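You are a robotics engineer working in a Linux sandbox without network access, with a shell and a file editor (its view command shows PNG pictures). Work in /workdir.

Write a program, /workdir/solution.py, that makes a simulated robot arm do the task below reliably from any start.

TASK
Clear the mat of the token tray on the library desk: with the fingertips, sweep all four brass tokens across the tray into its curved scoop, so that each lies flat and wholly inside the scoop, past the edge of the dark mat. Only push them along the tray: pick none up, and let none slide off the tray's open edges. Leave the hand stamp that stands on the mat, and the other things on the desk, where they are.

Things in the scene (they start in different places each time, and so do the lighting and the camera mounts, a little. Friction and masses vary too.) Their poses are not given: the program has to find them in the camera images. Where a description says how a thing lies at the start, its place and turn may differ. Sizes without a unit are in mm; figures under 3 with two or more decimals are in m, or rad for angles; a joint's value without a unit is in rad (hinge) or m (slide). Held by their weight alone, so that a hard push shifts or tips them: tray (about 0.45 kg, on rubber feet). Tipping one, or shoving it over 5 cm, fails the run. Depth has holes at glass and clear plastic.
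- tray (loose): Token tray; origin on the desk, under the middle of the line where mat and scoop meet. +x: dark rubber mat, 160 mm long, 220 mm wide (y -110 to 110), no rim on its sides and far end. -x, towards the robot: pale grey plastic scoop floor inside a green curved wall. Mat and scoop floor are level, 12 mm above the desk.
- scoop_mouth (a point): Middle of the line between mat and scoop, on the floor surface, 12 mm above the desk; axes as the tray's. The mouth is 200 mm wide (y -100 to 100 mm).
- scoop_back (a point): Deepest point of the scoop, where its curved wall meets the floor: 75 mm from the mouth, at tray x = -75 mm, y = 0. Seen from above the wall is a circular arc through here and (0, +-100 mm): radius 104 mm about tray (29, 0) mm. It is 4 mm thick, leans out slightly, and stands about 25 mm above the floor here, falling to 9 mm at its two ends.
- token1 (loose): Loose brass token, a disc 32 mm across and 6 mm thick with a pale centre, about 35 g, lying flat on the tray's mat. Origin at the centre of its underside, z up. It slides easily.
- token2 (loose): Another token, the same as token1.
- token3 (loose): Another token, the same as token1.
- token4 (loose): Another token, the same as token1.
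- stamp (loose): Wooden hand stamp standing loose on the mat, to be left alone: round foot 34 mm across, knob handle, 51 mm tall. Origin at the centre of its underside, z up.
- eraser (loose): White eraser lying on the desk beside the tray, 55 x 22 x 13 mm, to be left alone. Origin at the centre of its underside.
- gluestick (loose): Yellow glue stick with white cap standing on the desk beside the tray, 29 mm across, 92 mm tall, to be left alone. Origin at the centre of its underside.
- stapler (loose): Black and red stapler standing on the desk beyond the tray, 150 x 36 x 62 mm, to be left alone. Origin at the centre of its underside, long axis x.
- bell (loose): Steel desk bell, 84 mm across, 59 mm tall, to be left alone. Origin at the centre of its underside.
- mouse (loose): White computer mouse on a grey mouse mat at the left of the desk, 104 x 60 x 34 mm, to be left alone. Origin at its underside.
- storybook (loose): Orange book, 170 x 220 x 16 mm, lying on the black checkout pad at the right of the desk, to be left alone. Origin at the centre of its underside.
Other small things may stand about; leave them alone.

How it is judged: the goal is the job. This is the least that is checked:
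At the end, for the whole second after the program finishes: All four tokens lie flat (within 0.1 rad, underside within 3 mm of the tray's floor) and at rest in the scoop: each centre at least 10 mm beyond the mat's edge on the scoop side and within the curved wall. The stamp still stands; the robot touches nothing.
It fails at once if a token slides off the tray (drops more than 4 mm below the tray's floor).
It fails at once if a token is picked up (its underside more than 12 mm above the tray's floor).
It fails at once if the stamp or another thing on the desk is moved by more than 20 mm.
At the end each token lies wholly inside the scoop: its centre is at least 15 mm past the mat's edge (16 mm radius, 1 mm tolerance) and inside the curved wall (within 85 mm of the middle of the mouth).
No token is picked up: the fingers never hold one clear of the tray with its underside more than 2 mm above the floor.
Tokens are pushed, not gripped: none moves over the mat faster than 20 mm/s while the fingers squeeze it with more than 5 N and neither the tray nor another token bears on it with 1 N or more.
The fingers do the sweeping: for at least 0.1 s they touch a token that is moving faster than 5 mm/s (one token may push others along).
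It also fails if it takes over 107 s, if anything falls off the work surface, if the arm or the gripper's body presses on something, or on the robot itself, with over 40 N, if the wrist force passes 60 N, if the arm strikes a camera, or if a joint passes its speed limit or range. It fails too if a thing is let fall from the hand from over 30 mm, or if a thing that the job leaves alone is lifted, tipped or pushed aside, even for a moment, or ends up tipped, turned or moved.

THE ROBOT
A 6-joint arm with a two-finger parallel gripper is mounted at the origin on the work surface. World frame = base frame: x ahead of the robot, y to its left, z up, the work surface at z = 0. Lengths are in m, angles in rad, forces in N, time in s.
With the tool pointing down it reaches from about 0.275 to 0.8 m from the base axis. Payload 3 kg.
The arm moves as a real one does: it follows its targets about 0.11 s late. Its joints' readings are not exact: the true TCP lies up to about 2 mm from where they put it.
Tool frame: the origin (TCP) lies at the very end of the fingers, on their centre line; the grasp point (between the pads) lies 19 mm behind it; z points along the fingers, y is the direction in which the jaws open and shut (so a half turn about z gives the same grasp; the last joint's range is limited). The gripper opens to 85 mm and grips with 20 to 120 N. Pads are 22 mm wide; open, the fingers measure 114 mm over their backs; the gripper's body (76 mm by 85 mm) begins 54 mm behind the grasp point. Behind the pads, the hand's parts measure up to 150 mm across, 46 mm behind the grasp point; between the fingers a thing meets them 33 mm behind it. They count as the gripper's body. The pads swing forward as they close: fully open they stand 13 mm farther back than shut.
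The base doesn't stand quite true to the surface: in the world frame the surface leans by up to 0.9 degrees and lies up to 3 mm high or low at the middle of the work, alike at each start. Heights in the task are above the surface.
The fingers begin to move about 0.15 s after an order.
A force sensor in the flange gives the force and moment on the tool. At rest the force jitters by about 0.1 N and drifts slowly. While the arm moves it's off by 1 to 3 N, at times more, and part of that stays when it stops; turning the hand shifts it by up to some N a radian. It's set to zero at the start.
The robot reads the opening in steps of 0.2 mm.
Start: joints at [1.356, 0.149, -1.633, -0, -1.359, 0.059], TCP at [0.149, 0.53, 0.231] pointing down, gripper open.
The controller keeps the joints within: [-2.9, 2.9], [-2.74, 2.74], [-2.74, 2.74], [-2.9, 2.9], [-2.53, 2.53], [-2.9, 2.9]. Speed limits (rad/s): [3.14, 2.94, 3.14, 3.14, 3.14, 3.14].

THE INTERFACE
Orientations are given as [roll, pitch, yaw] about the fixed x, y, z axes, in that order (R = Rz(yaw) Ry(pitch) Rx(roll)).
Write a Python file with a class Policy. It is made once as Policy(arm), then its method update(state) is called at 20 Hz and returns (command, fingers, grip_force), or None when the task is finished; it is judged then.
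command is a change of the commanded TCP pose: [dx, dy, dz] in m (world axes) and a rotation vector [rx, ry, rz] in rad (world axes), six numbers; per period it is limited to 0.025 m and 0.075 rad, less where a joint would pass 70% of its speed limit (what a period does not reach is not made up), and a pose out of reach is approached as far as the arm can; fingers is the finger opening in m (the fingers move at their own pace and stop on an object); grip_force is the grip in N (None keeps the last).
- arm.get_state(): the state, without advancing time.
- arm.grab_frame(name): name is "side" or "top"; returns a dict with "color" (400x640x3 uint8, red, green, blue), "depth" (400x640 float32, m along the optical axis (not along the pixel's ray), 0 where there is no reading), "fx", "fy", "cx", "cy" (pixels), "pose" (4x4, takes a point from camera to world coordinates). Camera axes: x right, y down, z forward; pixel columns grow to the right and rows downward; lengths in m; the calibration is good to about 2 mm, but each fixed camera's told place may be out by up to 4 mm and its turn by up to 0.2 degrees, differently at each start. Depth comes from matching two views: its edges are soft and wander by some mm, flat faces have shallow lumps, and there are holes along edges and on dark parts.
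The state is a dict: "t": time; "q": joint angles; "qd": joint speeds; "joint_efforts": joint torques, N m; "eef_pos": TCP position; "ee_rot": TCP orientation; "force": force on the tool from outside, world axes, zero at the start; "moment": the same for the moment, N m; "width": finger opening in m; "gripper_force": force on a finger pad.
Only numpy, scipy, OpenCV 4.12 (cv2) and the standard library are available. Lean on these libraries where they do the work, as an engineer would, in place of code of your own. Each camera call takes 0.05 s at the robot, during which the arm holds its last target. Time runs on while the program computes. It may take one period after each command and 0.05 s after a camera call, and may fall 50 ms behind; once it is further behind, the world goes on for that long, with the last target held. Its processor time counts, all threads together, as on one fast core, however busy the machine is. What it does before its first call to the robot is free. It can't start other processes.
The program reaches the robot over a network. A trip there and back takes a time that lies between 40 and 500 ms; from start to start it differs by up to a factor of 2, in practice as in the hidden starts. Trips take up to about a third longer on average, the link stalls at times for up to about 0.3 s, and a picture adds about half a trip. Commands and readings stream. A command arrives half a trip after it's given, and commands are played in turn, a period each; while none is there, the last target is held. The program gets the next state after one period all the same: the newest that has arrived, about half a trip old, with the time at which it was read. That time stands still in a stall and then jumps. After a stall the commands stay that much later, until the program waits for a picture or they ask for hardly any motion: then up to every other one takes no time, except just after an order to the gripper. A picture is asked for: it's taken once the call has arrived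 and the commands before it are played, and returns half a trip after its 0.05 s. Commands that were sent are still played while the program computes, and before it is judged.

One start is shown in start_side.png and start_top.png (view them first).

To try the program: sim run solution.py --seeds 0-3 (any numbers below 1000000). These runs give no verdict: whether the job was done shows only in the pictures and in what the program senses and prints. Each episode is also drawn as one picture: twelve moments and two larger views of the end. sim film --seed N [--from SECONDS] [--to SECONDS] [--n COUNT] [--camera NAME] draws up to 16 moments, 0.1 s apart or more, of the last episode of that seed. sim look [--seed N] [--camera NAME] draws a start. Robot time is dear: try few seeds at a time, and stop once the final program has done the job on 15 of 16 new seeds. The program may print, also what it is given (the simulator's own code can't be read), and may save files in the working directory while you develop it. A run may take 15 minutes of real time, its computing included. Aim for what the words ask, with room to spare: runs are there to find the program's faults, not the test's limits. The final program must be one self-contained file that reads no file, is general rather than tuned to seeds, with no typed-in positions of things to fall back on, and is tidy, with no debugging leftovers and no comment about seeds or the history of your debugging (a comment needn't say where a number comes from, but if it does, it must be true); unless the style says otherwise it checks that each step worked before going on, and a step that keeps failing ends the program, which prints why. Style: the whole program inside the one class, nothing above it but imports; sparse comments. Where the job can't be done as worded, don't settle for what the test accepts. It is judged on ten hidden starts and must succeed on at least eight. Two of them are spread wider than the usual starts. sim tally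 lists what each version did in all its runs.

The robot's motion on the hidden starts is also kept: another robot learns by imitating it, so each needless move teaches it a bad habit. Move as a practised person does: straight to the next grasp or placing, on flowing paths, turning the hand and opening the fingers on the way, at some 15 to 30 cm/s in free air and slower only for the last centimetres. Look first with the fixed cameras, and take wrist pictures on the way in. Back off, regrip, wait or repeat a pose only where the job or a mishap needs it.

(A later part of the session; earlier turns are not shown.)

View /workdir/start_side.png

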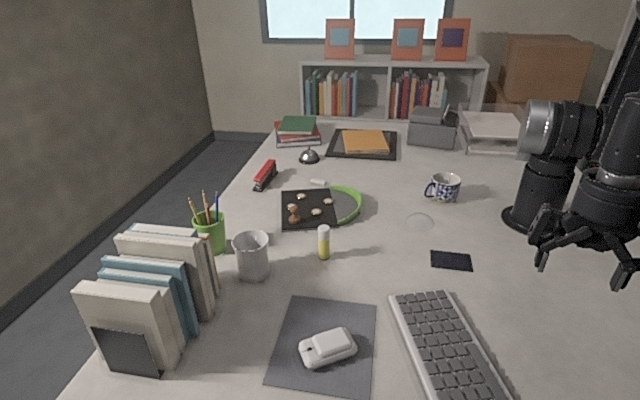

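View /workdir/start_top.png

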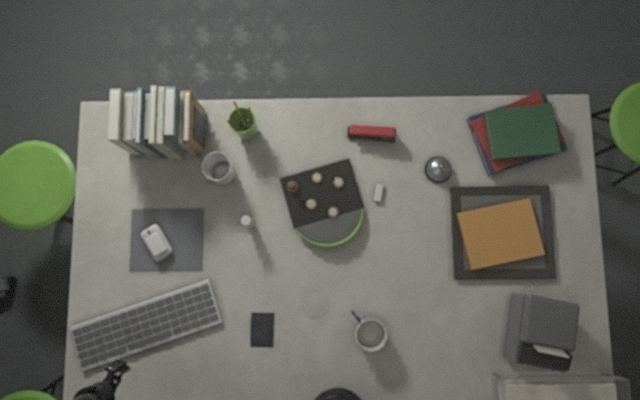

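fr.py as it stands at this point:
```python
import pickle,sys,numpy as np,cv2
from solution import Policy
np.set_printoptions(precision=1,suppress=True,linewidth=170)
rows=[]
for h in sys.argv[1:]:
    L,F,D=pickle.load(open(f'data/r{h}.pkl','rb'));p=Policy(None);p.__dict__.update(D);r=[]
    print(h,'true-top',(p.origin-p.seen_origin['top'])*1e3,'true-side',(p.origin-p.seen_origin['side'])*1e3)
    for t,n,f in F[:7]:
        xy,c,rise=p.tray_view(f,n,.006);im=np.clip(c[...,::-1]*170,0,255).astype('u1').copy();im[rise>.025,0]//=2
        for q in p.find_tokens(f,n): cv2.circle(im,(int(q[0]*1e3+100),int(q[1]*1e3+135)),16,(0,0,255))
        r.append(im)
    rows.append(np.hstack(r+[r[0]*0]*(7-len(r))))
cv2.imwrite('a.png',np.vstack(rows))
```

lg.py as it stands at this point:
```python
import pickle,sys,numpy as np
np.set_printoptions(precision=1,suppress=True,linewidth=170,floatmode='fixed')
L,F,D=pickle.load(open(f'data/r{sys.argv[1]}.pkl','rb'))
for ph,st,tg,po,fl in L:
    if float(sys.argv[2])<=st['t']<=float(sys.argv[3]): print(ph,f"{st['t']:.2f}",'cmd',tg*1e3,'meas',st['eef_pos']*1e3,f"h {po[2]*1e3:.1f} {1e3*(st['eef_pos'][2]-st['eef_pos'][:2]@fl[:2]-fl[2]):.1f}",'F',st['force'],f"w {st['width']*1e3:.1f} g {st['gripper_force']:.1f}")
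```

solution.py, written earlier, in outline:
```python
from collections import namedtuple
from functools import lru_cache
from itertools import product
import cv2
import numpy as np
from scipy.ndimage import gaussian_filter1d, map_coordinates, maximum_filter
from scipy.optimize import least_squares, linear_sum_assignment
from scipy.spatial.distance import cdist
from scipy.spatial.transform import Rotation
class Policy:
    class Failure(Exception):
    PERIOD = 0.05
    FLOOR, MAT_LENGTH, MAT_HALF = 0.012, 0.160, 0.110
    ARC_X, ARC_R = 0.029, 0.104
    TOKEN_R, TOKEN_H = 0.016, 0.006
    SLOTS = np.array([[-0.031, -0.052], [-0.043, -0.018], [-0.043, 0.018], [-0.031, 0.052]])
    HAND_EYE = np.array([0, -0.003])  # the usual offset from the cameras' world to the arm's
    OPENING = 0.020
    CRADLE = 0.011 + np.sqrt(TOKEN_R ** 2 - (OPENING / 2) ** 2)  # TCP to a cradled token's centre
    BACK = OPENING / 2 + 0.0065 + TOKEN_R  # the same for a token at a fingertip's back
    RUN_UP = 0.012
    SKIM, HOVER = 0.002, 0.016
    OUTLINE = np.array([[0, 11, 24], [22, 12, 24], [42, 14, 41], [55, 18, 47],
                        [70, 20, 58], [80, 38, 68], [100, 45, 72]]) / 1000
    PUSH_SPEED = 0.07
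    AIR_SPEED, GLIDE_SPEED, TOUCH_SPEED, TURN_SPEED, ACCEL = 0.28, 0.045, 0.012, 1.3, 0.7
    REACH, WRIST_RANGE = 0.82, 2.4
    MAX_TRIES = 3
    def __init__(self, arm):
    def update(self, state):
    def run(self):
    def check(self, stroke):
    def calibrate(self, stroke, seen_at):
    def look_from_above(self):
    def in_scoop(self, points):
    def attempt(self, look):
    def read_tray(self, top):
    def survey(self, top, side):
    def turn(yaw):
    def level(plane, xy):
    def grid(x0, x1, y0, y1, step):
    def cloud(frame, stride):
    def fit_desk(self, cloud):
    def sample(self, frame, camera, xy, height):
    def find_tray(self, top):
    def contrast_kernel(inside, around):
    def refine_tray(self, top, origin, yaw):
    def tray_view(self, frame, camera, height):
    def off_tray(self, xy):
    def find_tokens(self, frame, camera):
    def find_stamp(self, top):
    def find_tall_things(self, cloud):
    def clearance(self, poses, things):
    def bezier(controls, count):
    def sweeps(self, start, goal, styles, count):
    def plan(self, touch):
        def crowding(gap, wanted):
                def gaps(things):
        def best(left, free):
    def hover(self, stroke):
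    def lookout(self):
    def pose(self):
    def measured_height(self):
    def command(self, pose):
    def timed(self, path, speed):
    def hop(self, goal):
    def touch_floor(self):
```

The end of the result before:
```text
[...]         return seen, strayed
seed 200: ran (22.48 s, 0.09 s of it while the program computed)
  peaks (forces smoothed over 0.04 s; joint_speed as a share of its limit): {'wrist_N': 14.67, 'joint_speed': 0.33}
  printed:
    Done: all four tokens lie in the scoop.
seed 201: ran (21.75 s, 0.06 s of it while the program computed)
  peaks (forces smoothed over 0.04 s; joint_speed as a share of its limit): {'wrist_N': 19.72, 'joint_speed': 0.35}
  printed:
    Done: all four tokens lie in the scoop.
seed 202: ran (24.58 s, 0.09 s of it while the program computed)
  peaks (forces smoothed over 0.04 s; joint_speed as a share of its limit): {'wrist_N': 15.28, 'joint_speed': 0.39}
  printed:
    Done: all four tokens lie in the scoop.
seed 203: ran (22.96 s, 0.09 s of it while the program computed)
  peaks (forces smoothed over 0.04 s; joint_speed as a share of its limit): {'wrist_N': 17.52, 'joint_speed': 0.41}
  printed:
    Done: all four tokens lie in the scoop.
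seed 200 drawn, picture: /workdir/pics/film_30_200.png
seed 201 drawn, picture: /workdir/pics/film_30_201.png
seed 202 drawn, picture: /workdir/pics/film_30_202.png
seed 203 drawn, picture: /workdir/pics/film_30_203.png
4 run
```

```bash
cd /workdir; for r in 204-207 208-211 212-215; do sim run solution.py --seeds $r | grep -v -e drawn -e 'printed:'; done
python3 - <<'E'
import cv2,glob,numpy as np
t=[]
for s in range(200,216):
    im=cv2.imread(glob.glob(f'pics/film_*_{s}.png')[0])
    a=cv2.resize(im[75:145,105:215],(440,280),interpolation=cv2.INTER_CUBIC);b=cv2.resize(im[825:965,810:1030],(440,280),interpolation=cv2.INTER_CUBIC)
    cv2.putText(a,str(s),(5,25),0,.8,(0,255,255),2);t.append(np.hstack([a,b]))
for k,n in ((0,'a'),(8,'b')): cv2.imwrite(n+'.png',np.vstack([np.hstack(t[k+i:k+i+2]) for i in range(0,8,2)]))
E
```

View /workdir/a.png

View /workdir/b.png

```text
seed 204: ran (22.35 s, 0.07 s of it while the program computed)
  peaks (forces smoothed over 0.04 s; joint_speed as a share of its limit): {'wrist_N': 20.04, 'joint_speed': 0.4}
    Done: all four tokens lie in the scoop.
seed 205: ran (24.02 s, 0.07 s of it while the program computed)
  peaks (forces smoothed over 0.04 s; joint_speed as a share of its limit): {'wrist_N': 23.7, 'joint_speed': 0.39}
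    Done: all four tokens lie in the scoop.
seed 206: ran (29.83 s, 0.06 s of it while the program computed)
  peaks (forces smoothed over 0.04 s; joint_speed as a share of its limit): {'wrist_N': 29.33, 'joint_speed': 0.41}
    Done: all four tokens lie in the scoop.
seed 207: ran (25.21 s, 0.07 s of it while the program computed)
  peaks (forces smoothed over 0.04 s; joint_speed as a share of its limit): {'wrist_N': 17.75, 'joint_speed': 0.39}
    Done: all four tokens lie in the scoop.
4 run
seed 208: ran (21.85 s, 0.08 s of it while the program computed)
  peaks (forces smoothed over 0.04 s; joint_speed as a share of its limit): {'wrist_N': 18.13, 'joint_speed': 0.3}
    Done: all four tokens lie in the scoop.
seed 209: ran (25.25 s)
  peaks (forces smoothed over 0.04 s; joint_speed as a share of its limit): {'wrist_N': 16.48, 'joint_speed': 0.5}
    Done: all four tokens lie in the scoop.
seed 210: ran (23.77 s, 0.06 s of it while the program computed)
  peaks (forces smoothed over 0.04 s; joint_speed as a share of its limit): {'wrist_N': 17.24, 'joint_speed': 0.38}
    Done: all four tokens lie in the scoop.
seed 211: ran (23.32 s, 0.06 s of it while the program computed)
  peaks (forces smoothed over 0.04 s; joint_speed as a share of its limit): {'wrist_N': 23.34, 'joint_speed': 0.35}
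    Done: all four tokens lie in the scoop.
4 run
seed 212: ran (22.62 s, 0.06 s of it while the program computed)
  peaks (forces smoothed over 0.04 s; joint_speed as a share of its limit): {'wrist_N': 21.3, 'joint_speed': 0.38}
    Done: all four tokens lie in the scoop.
seed 213: ran (21.84 s)
  peaks (forces smoothed over 0.04 s; joint_speed as a share of its limit): {'wrist_N': 25.33, 'joint_speed': 0.44}
    Done: all four tokens lie in the scoop.
seed 214: ran (22.75 s, 0.05 s of it while the program computed)
  peaks (forces smoothed over 0.04 s; joint_speed as a share of its limit): {'wrist_N': 20.01, 'joint_speed': 0.37}
    Done: all four tokens lie in the scoop.
seed 215: ran (23.44 s, 0.09 s of it while the program computed)
  peaks (forces smoothed over 0.04 s; joint_speed as a share of its limit): {'wrist_N': 16.59, 'joint_speed': 0.27}
    Done: all four tokens lie in the scoop.
4 run
```

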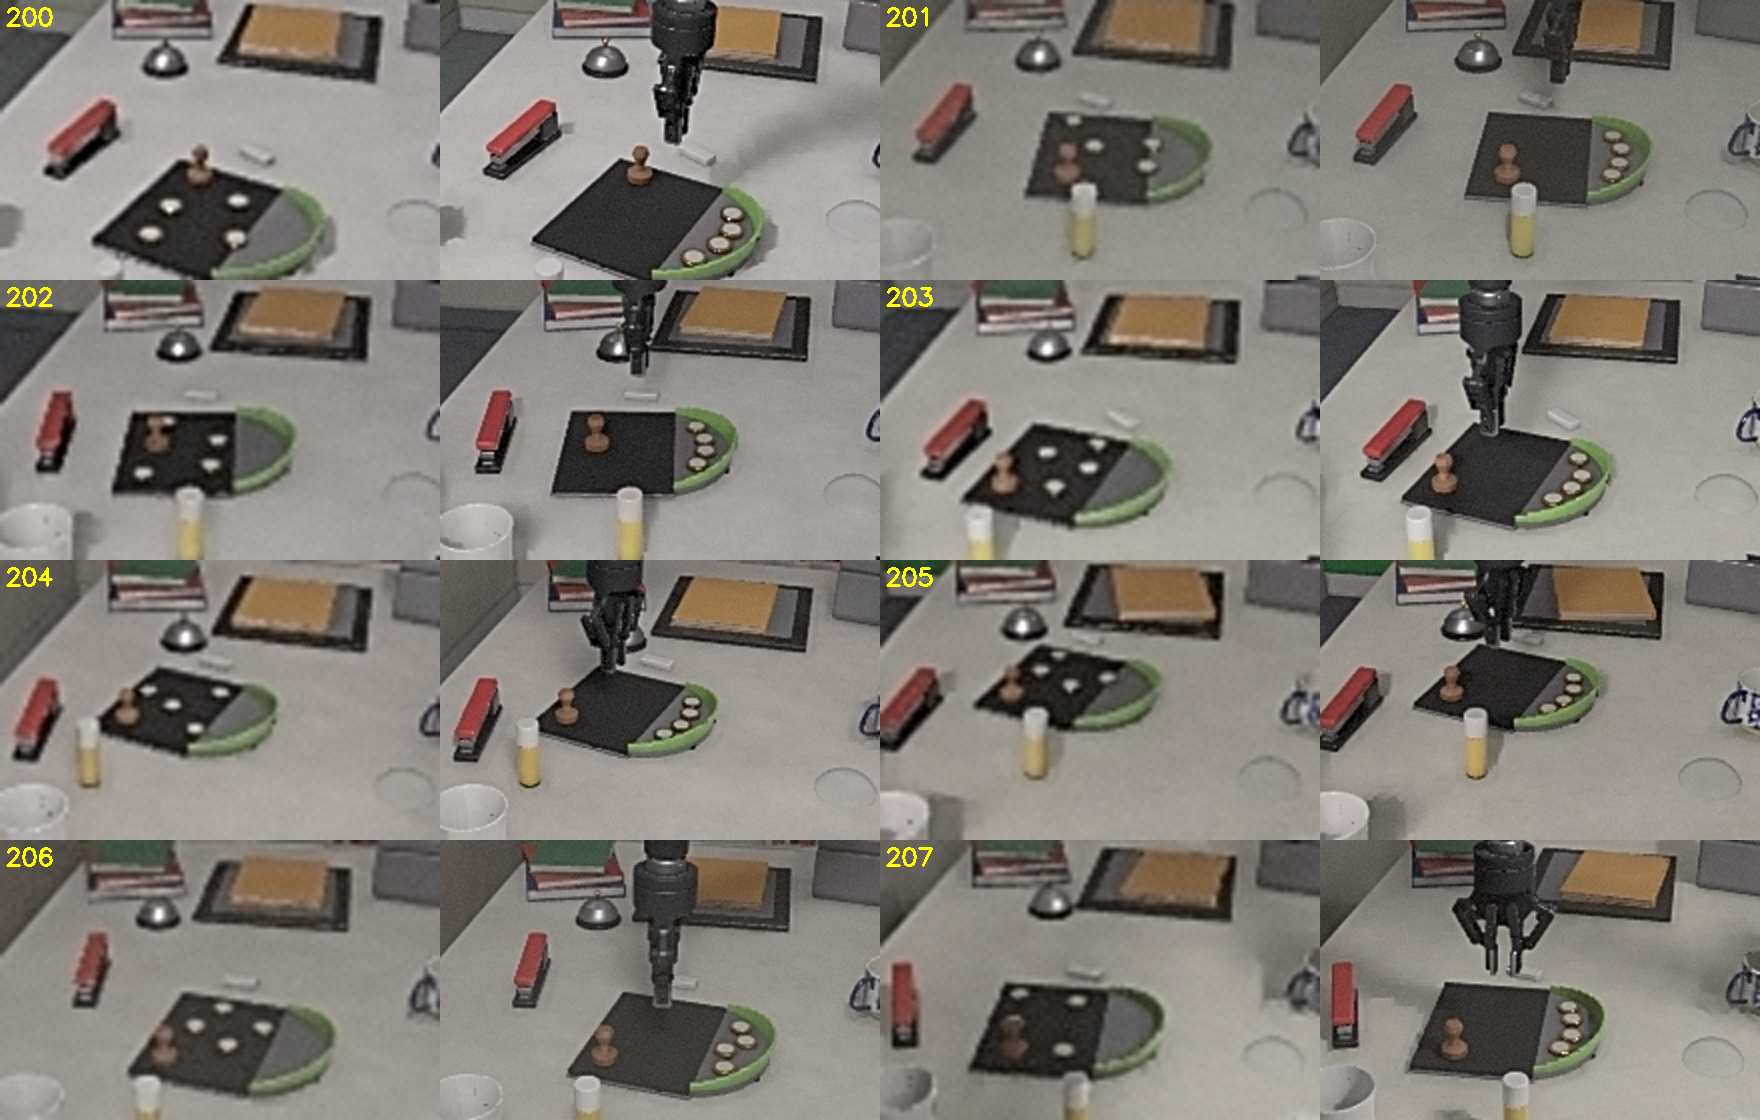

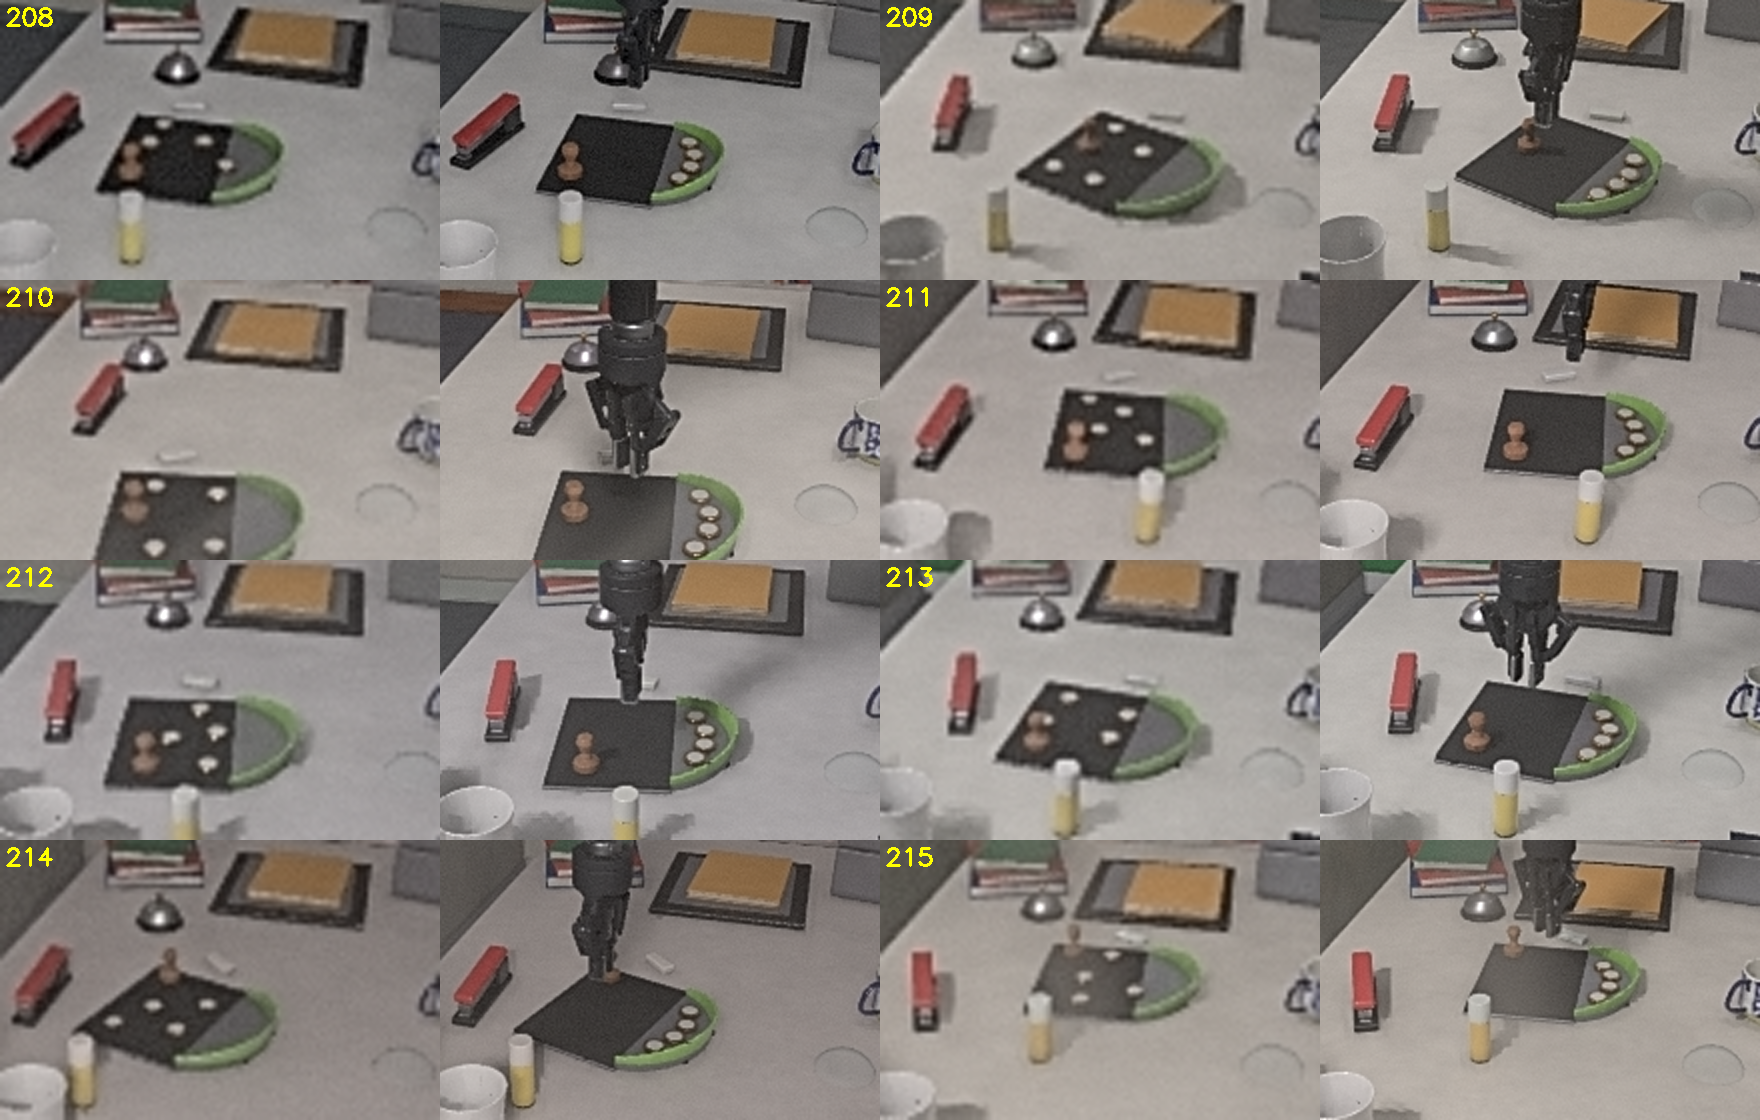

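```bash
cd /workdir; cat solution.py dbg_tail.py > dbg.py; (sim run dbg.py --seeds 206; sim run dbg.py --seeds 215) | tee o.txt; python3 fr.py $(grep ' log ' o.txt | awk '{print $2}')
```

View /workdir/a.png

```text
seed 206: ran (29.83 s, 0.06 s of it while the program computed)
  peaks (forces smoothed over 0.04 s; joint_speed as a share of its limit): {'wrist_N': 29.33, 'joint_speed': 0.41}
  printed:
    touch dz -0.9 t 3.71-5.97 floor@.55 15.0
    sweep 0 [ 19. -36.]->[-43.  18.] cradle=True room 80 ok=False t 7.8
    LOOK FROM ABOVE
    [[-22.0, 8.0], [109.0, -12.0], [52.0, 22.0], [86.0, -70.0]]
    touch dz -0.1 t 13.81-15.97 floor@.55 14.9
    sweep 3 [ 86. -70.]->[-43. -18.] cradle=True room 94 ok=True t 18.8
       heights: min 2.5 pushing 2.5..3.4
       seen [1 1 1 1] moved False corr [ 1.1 -1.1] [[-22, 8], [109, -12], [52, 22], [-44, -17]]
    sweep 1 [109. -12.]->[-31. -52.] cradle=True room 28 ok=True t 23.5
       heights: min 2.3 pushing 2.3..3.3
       seen [1 1 1 1] moved False corr [-0.2 -0.1] [[-22, 8], [-30, -52], [52, 22], [-44, -17]]
    sweep 2 [52. 22.]->[-31.  52.] cradle=True room 28 ok=True t 27.0
       heights: min 2.4 pushing 2.4..4.9
       seen [1 1 1 1] moved False corr [-0.2  0.1] [[-22, 8], [-30, -52], [-30, 52], [-44, -17]]
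    Done: all four tokens lie in the scoop.
    log 60184
seed 206 drawn, picture: /workdir/pics/film_43_206.png
1 run
seed 215: ran (23.22 s)
  peaks (forces smoothed over 0.04 s; joint_speed as a share of its limit): {'wrist_N': 14.11, 'joint_speed': 0.27}
  printed:
    touch dz 2.5 t 4.01-5.64 floor@.55 15.0
    sweep 0 [89.  9.]->[-31. -52.] cradle=True room 22 ok=True t 8.3
       heights: min 2.4 pushing 2.4..3.5
       seen [1 0 1 1] moved False corr [-2.4 -3.5] [[-28, -48], [57, -72], [83, 80], [8, 41]]
    sweep 3 [ 8. 41.]->[-43. -18.] cradle=True room 100 ok=True t 11.5
       heights: min 2.5 pushing 2.5..3.2
       seen [1 1 1 1] moved False corr [-0.3 -0.3] [[-28, -48], [57, -72], [83, 80], [-42, -17]]
    sweep 2 [83. 80.]->[-43.  18.] cradle=True room 31 ok=True t 16.0
       heights: min 2.4 pushing 2.4..2.9
       seen [1 1 1 1] moved False corr [-0.1 -0.1] [[-28, -48], [57, -72], [-42, 19], [-42, -17]]
    sweep 1 [ 57. -72.]->[-31.  52.] cradle=False room 22 ok=True t 20.6
       heights: min 2.5 pushing 2.5..2.9
       seen [1 1 1 1] moved False corr [0. 0.] [[-28, -48], [-28, 53], [-42, 19], [-42, -17]]
    Done: all four tokens lie in the scoop.
    log 83747
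seed 215 drawn, picture: /workdir/pics/film_44_215.png
1 run
60184 true-top [-0.9 -4.6] true-side [ 2.3 -3.5]
83747 true-top [-0.8 -3.2] true-side [ -4.7 -10.7]
```

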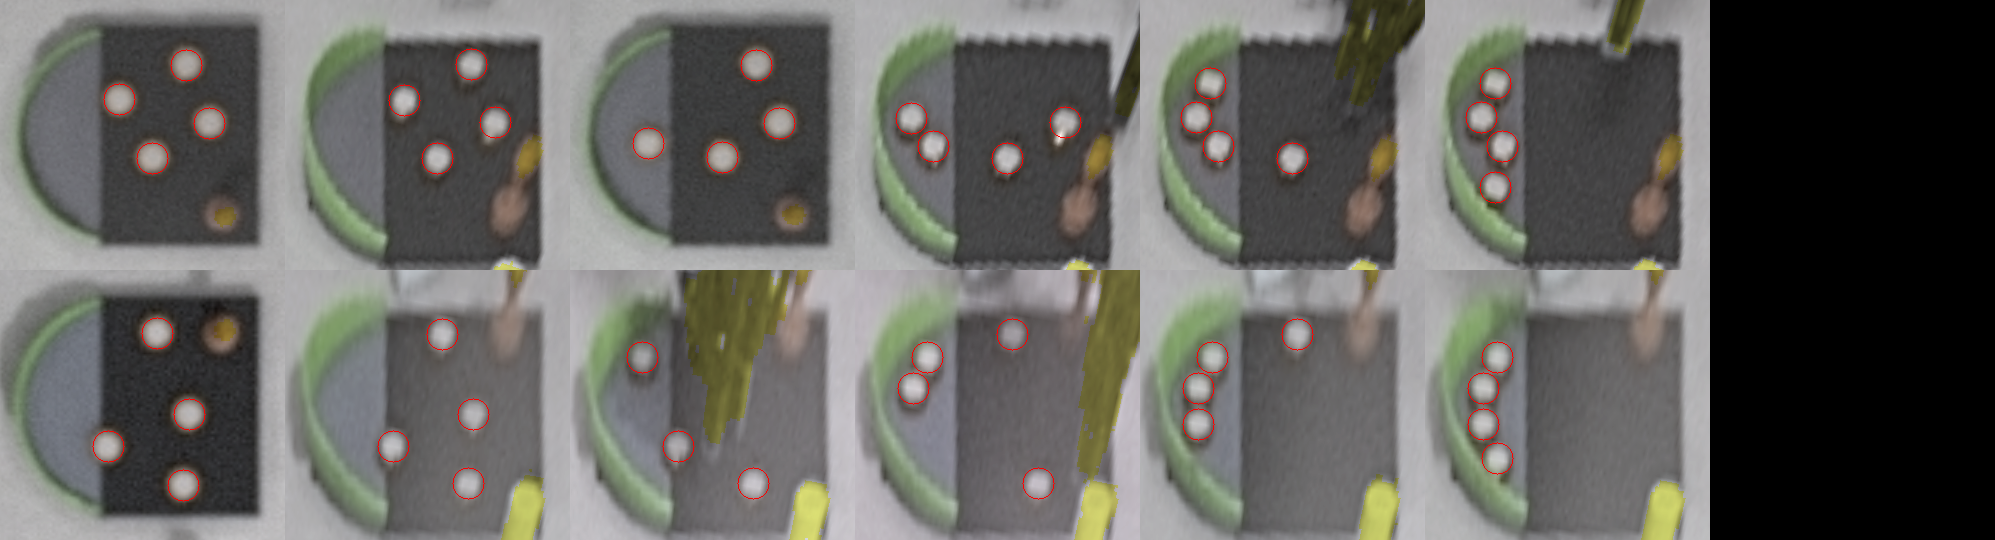

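```bash
cd /workdir; python3 lg.py 60184 5.8 8.5
cat > glare.py <<'E'
import pickle,numpy as np,cv2
from solution import Policy
for i in range(8):
    st,fr=pickle.load(open(f'data/s{i}.pkl','rb'));top,side=fr[0][1],fr[1][1];p=Policy(None);p.survey(top,side)
    c=np.array([[0,-.11],[.16,-.11],[.16,.11],[0,.11]])@p.turn(p.yaw).T+p.seen_origin['top'];W=np.c_[c,p.level(p.desk['top'],c)+.012];C=(W-top['pose'][:3,3])@top['pose'][:3,:3]
    m=np.zeros((400,640),'u1');cv2.fillPoly(m,[((C[:,:2]/C[:,2:]*top['fx']+[top['cx'],top['cy']])*16).astype('i4')],255,cv2.LINE_AA,4);m=cv2.GaussianBlur(cv2.erode(m,np.ones((1,1)))/255.,(0,0),.8)[...,None]
    desk=np.median(top['color'][150:300,200:450]);out=[]
    for g in (.15,.25,.35):
        im=(255*((top['color']/255.)**2.2+m*g*(desk/255)**2.2).clip(0,1)**(1/2.2)).astype('u1');q=Policy(None)
        try: q.survey(dict(top,color=im),side);out.append((((q.seen_origin['top']-p.seen_origin['top'])*1e3).round(1).tolist(),((q.obstacles[0,:2]-p.obstacles[0,:2])*1e3).round().tolist()))
        except q.Failure as e: out.append(str(e))
    print(i,out)
E
python3 glare.py
```

```text
touch 5.81 cmd [505.0 -19.3  22.3] meas [506.1 -19.2  15.0] h 7.0 -0.3 F [-4.6  0.6 30.3] w 20.1 g 14.9
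touch 5.83 cmd [505.0 -19.3  22.3] meas [506.1 -19.2  15.0] h 7.0 -0.3 F [-4.3  0.7 30.4] w 20.1 g 14.9
touch 5.88 cmd [505.0 -19.3  22.3] meas [506.1 -19.2  15.2] h 7.0 -0.1 F [-0.8  0.4 11.6] w 20.1 g 5.5
sweep 5.97 cmd [504.2 -19.0  22.0] meas [505.0 -19.2  16.9] h 6.8 1.7 F [0.3 0.3 0.1] w 20.1 g 0.0
sweep 6.03 cmd [502.3 -18.2  21.5] meas [504.4 -19.2  17.7] h 6.2 2.5 F [ 0.7  0.2 -0.0] w 20.1 g 0.0
sweep 6.04 cmd [500.4 -17.3  20.9] meas [504.2 -19.2  18.0] h 5.6 2.7 F [ 1.1  0.3 -0.4] w 20.1 g 0.0
sweep 6.08 cmd [498.5 -16.4  20.4] meas [504.1 -19.2  18.6] h 5.1 3.4 F [ 1.3  0.2 -0.1] w 20.1 g 0.0
sweep 6.17 cmd [496.5 -15.6  19.8] meas [504.2 -19.2  20.0] h 4.5 4.7 F [ 1.4 -0.6 -0.5] w 20.1 g 0.0
sweep 6.23 cmd [495.0 -14.5  19.3] meas [504.4 -19.2  20.7] h 3.9 5.4 F [ 1.0 -0.8  0.3] w 20.1 g 0.0
sweep 6.27 cmd [495.4 -12.4  18.9] meas [504.4 -19.2  21.0] h 3.6 5.7 F [ 0.7 -0.8  0.2] w 20.1 g 0.0
sweep 6.31 cmd [495.8 -10.2  18.6] meas [504.6 -19.2  21.5] h 3.2 6.2 F [ 0.9 -0.6  1.0] w 20.1 g 0.0
sweep 6.38 cmd [496.2  -8.1  18.2] meas [505.2 -19.2  22.6] h 2.8 7.3 F [1.6 0.1 0.3] w 20.1 g 0.0
sweep 6.43 cmd [496.7  -5.5  17.8] meas [505.2 -19.2  23.7] h 2.4 8.5 F [1.5 0.0 0.3] w 20.1 g 0.0
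sweep 6.48 cmd [497.5  -2.6  17.3] meas [503.3 -19.2  23.7] h 2.0 8.4 F [2.0 1.0 0.2] w 20.1 g 0.0
sweep 6.53 cmd [499.4  -0.6  17.3] meas [500.6 -19.3  23.0] h 2.0 7.7 F [ 1.0 -1.0 -0.7] w 20.1 g 0.0
sweep 6.58 cmd [501.0   1.3  17.3] meas [497.6 -18.9  22.0] h 2.0 6.7 F [ 1.0 -1.0  0.0] w 20.1 g 0.0
sweep 6.60 cmd [502.5   3.3  17.3] meas [496.6 -18.3  21.5] h 2.0 6.1 F [ 0.9 -1.0  0.3] w 20.1 g 0.0
sweep 6.66 cmd [503.9   5.4  17.3] meas [495.6 -16.2  20.6] h 2.0 5.3 F [ 0.6 -1.0  0.3] w 20.1 g 0.0
sweep 6.71 cmd [505.2   7.5  17.3] meas [495.8 -13.8  20.4] h 2.0 5.0 F [ 1.6 -0.3  0.6] w 20.1 g 0.0
sweep 6.78 cmd [506.3   9.7  17.3] meas [496.5  -9.6  20.4] h 2.0 5.0 F [ 1.7 -1.0 -0.0] w 20.1 g 0.0
sweep 6.83 cmd [507.3  12.0  17.3] meas [496.7  -7.1  20.4] h 2.0 5.0 F [ 1.2 -0.7  0.1] w 20.1 g 0.0
sweep 6.88 cmd [508.1  14.4  17.3] meas [496.7  -4.3  20.1] h 2.0 4.7 F [ 1.8 -0.9  1.0] w 20.1 g 0.0
sweep 6.93 cmd [508.7  17.0  17.3] meas [496.9  -1.5  19.2] h 2.0 3.9 F [ 1.4 -0.3  0.1] w 20.1 g 0.1
sweep 6.97 cmd [509.1  19.7  17.3] meas [497.7  -0.0  19.0] h 2.0 3.7 F [2.4 0.8 0.7] w 20.1 g 0.3
sweep 7.02 cmd [509.2  22.5  17.3] meas [499.4   2.1  18.9] h 2.0 3.6 F [ 1.3 -0.1  0.7] w 20.1 g 0.4
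sweep 7.08 cmd [509.0  25.5  17.3] meas [501.5   4.5  19.0] h 2.0 3.7 F [-0.0 -1.3  0.9] w 20.1 g 0.3
sweep 7.12 cmd [508.5  28.4  17.3] meas [502.8   6.3  19.0] h 2.0 3.7 F [ 0.5 -0.6  0.6] w 20.1 g 0.2
sweep 7.17 cmd [507.8  31.3  17.3] meas [504.3   8.5  19.0] h 2.0 3.7 F [ 0.8 -0.5  0.4] w 20.1 g 0.2
sweep 7.22 cmd [506.7  34.3  17.3] meas [505.6  11.1  19.0] h 2.0 3.7 F [0.9 0.5 0.6] w 20.1 g 0.2
sweep 7.27 cmd [505.3  37.1  17.4] meas [506.4  13.1  18.9] h 2.0 3.6 F [ 0.7 -0.1  1.1] w 20.1 g 0.2
sweep 7.32 cmd [503.7  39.9  17.4] meas [507.2  15.6  18.9] h 2.0 3.6 F [ 0.7 -0.4  1.0] w 20.1 g 0.2
sweep 7.37 cmd [501.9  42.6  17.4] meas [507.8  18.2  18.9] h 2.0 3.6 F [ 1.4 -0.6  0.5] w 20.1 g 0.2
sweep 7.42 cmd [499.9  45.2  17.4] meas [508.1  21.0  18.9] h 2.0 3.6 F [1.9 0.0 0.8] w 20.1 g 0.2
sweep 7.47 cmd [497.7  47.8  17.4] meas [508.0  23.8  18.9] h 2.0 3.6 F [0.6 0.3 0.5] w 20.1 g 0.3
sweep 7.53 cmd [495.3  50.2  17.4] meas [507.9  27.2  18.9] h 2.0 3.6 F [ 2.6 -0.9  0.6] w 20.1 g 0.3
sweep 7.58 cmd [492.9  52.5  17.5] meas [507.7  30.7  18.9] h 2.0 3.6 F [ 1.5 -0.7  0.8] w 20.1 g 0.3
sweep 7.63 cmd [490.3  54.7  17.5] meas [507.5  33.7  18.9] h 2.0 3.6 F [ 0.5 -0.2  1.0] w 20.1 g 0.3
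sweep 7.67 cmd [487.7  56.8  17.5] meas [507.2  36.2  18.9] h 2.0 3.5 F [ 1.9 -0.1 -0.1] w 20.1 g 0.3
sweep 7.72 cmd [484.9  58.9  17.5] meas [506.0  39.1  18.4] h 2.0 3.1 F [ 2.4 -1.0  1.8] w 20.1 g 1.3
sweep 7.78 cmd [484.9  58.9  29.5] meas [504.0  41.7  18.2] h 14.0 2.8 F [ 3.0 -0.7  3.8] w 20.1 g 2.1
hop 7.81 cmd [484.9  58.9  30.4] meas [502.6  43.4  18.1] h 14.8 2.7 F [ 3.9 -1.4  5.0] w 20.1 g 2.4
hop 7.86 cmd [485.0  58.9  32.9] meas [500.3  45.9  18.2] h 17.3 2.8 F [ 2.9 -0.8  3.7] w 20.1 g 2.2
hop 7.91 cmd [485.1  58.9  37.0] meas [498.0  48.4  18.3] h 21.5 2.8 F [ 4.1 -1.3  4.4] w 20.1 g 2.0
hop 7.96 cmd [485.3  58.8  42.8] meas [495.6  50.8  18.3] h 27.3 2.8 F [ 2.6 -1.4  3.2] w 20.1 g 1.8
hop 8.01 cmd [486.0  58.7  50.2] meas [493.0  53.1  18.2] h 34.7 2.8 F [ 1.9 -0.2  3.8] w 20.1 g 1.7
hop 8.07 cmd [487.2  58.6  59.3] meas [489.1  56.1  18.3] h 43.8 2.8 F [0.9 0.0 3.1] w 20.1 g 1.5
hop 8.12 cmd [489.3  58.3  69.8] meas [487.6  57.6  19.8] h 54.3 4.3 F [ 0.5  0.3 -0.9] w 20.1 g 0.0
hop 8.17 cmd [493.0  57.7  81.7] meas [486.7  58.7  24.1] h 66.2 8.6 F [ 0.8 -0.0 -1.5] w 20.1 g 0.0
hop 8.22 cmd [498.8  56.9  93.7] meas [485.7  59.1  29.3] h 78.3 13.8 F [ 1.1  0.7 -0.6] w 20.1 g 0.0
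hop 8.26 cmd [505.9  55.9 103.4] meas [485.2  59.1  31.6] h 88.0 16.1 F [ 0.9  0.7 -0.8] w 20.1 g 0.0
hop 8.31 cmd [513.8  54.8 110.2] meas [484.1  58.9  34.8] h 94.9 19.3 F [ 0.8  0.4 -1.0] w 20.1 g 0.0
hop 8.36 cmd [522.0  53.6 114.4] meas [482.5  58.6  38.5] h 99.1 23.0 F [ 0.2  0.0 -1.0] w 20.1 g 0.0
hop 8.41 cmd [530.0  52.5 115.8] meas [481.7  58.4  44.2] h 100.6 28.6 F [ 0.1 -0.5 -0.6] w 20.1 g 0.0
hop 8.44 cmd [536.8  51.5 114.7] meas [482.1  58.5  49.2] h 99.6 33.7 F [ 1.1  0.3 -1.6] w 20.1 g 0.0
0 [([0.3, 0.2], [0.0, 0.0]), ([1.3, 0.5], [-2.0, 0.0]), ([4.4, -1.7], [-4.0, 0.0])]
1 [([0.6, -0.1], [1.0, -1.0]), ([1.0, -0.1], [1.0, -1.0]), ([1.2, -0.0], [1.0, -1.0])]
2 [([1.0, -0.3], [-1.0, 0.0]), ([1.7, -0.6], [-2.0, 0.0]), ([2.6, -0.2], [-3.0, -1.0])]
3 [([0.5, 0.3], [0.0, 0.0]), ([0.8, 1.2], [0.0, 0.0]), "the mat's outline does not fit the picture"]
4 [([1.2, -0.4], [-1.0, 1.0]), ([2.8, -0.3], [-3.0, 1.0]), ([4.3, -0.7], [-4.0, 1.0])]
5 [([1.0, -0.4], [-1.0, 0.0]), ([1.5, -0.4], [-1.0, 0.0]), ([1.9, -0.1], [-1.0, 1.0])]
6 [([0.7, 0.2], [-1.0, 1.0]), ([2.9, 0.5], [-4.0, 1.0]), ([6.8, -1.3], [-7.0, 1.0])]
7 [([1.0, 0.2], [-1.0, 1.0]), ([0.7, -3.7], [-1.0, 4.0]), "the mat's outline does not fit the picture"]
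```

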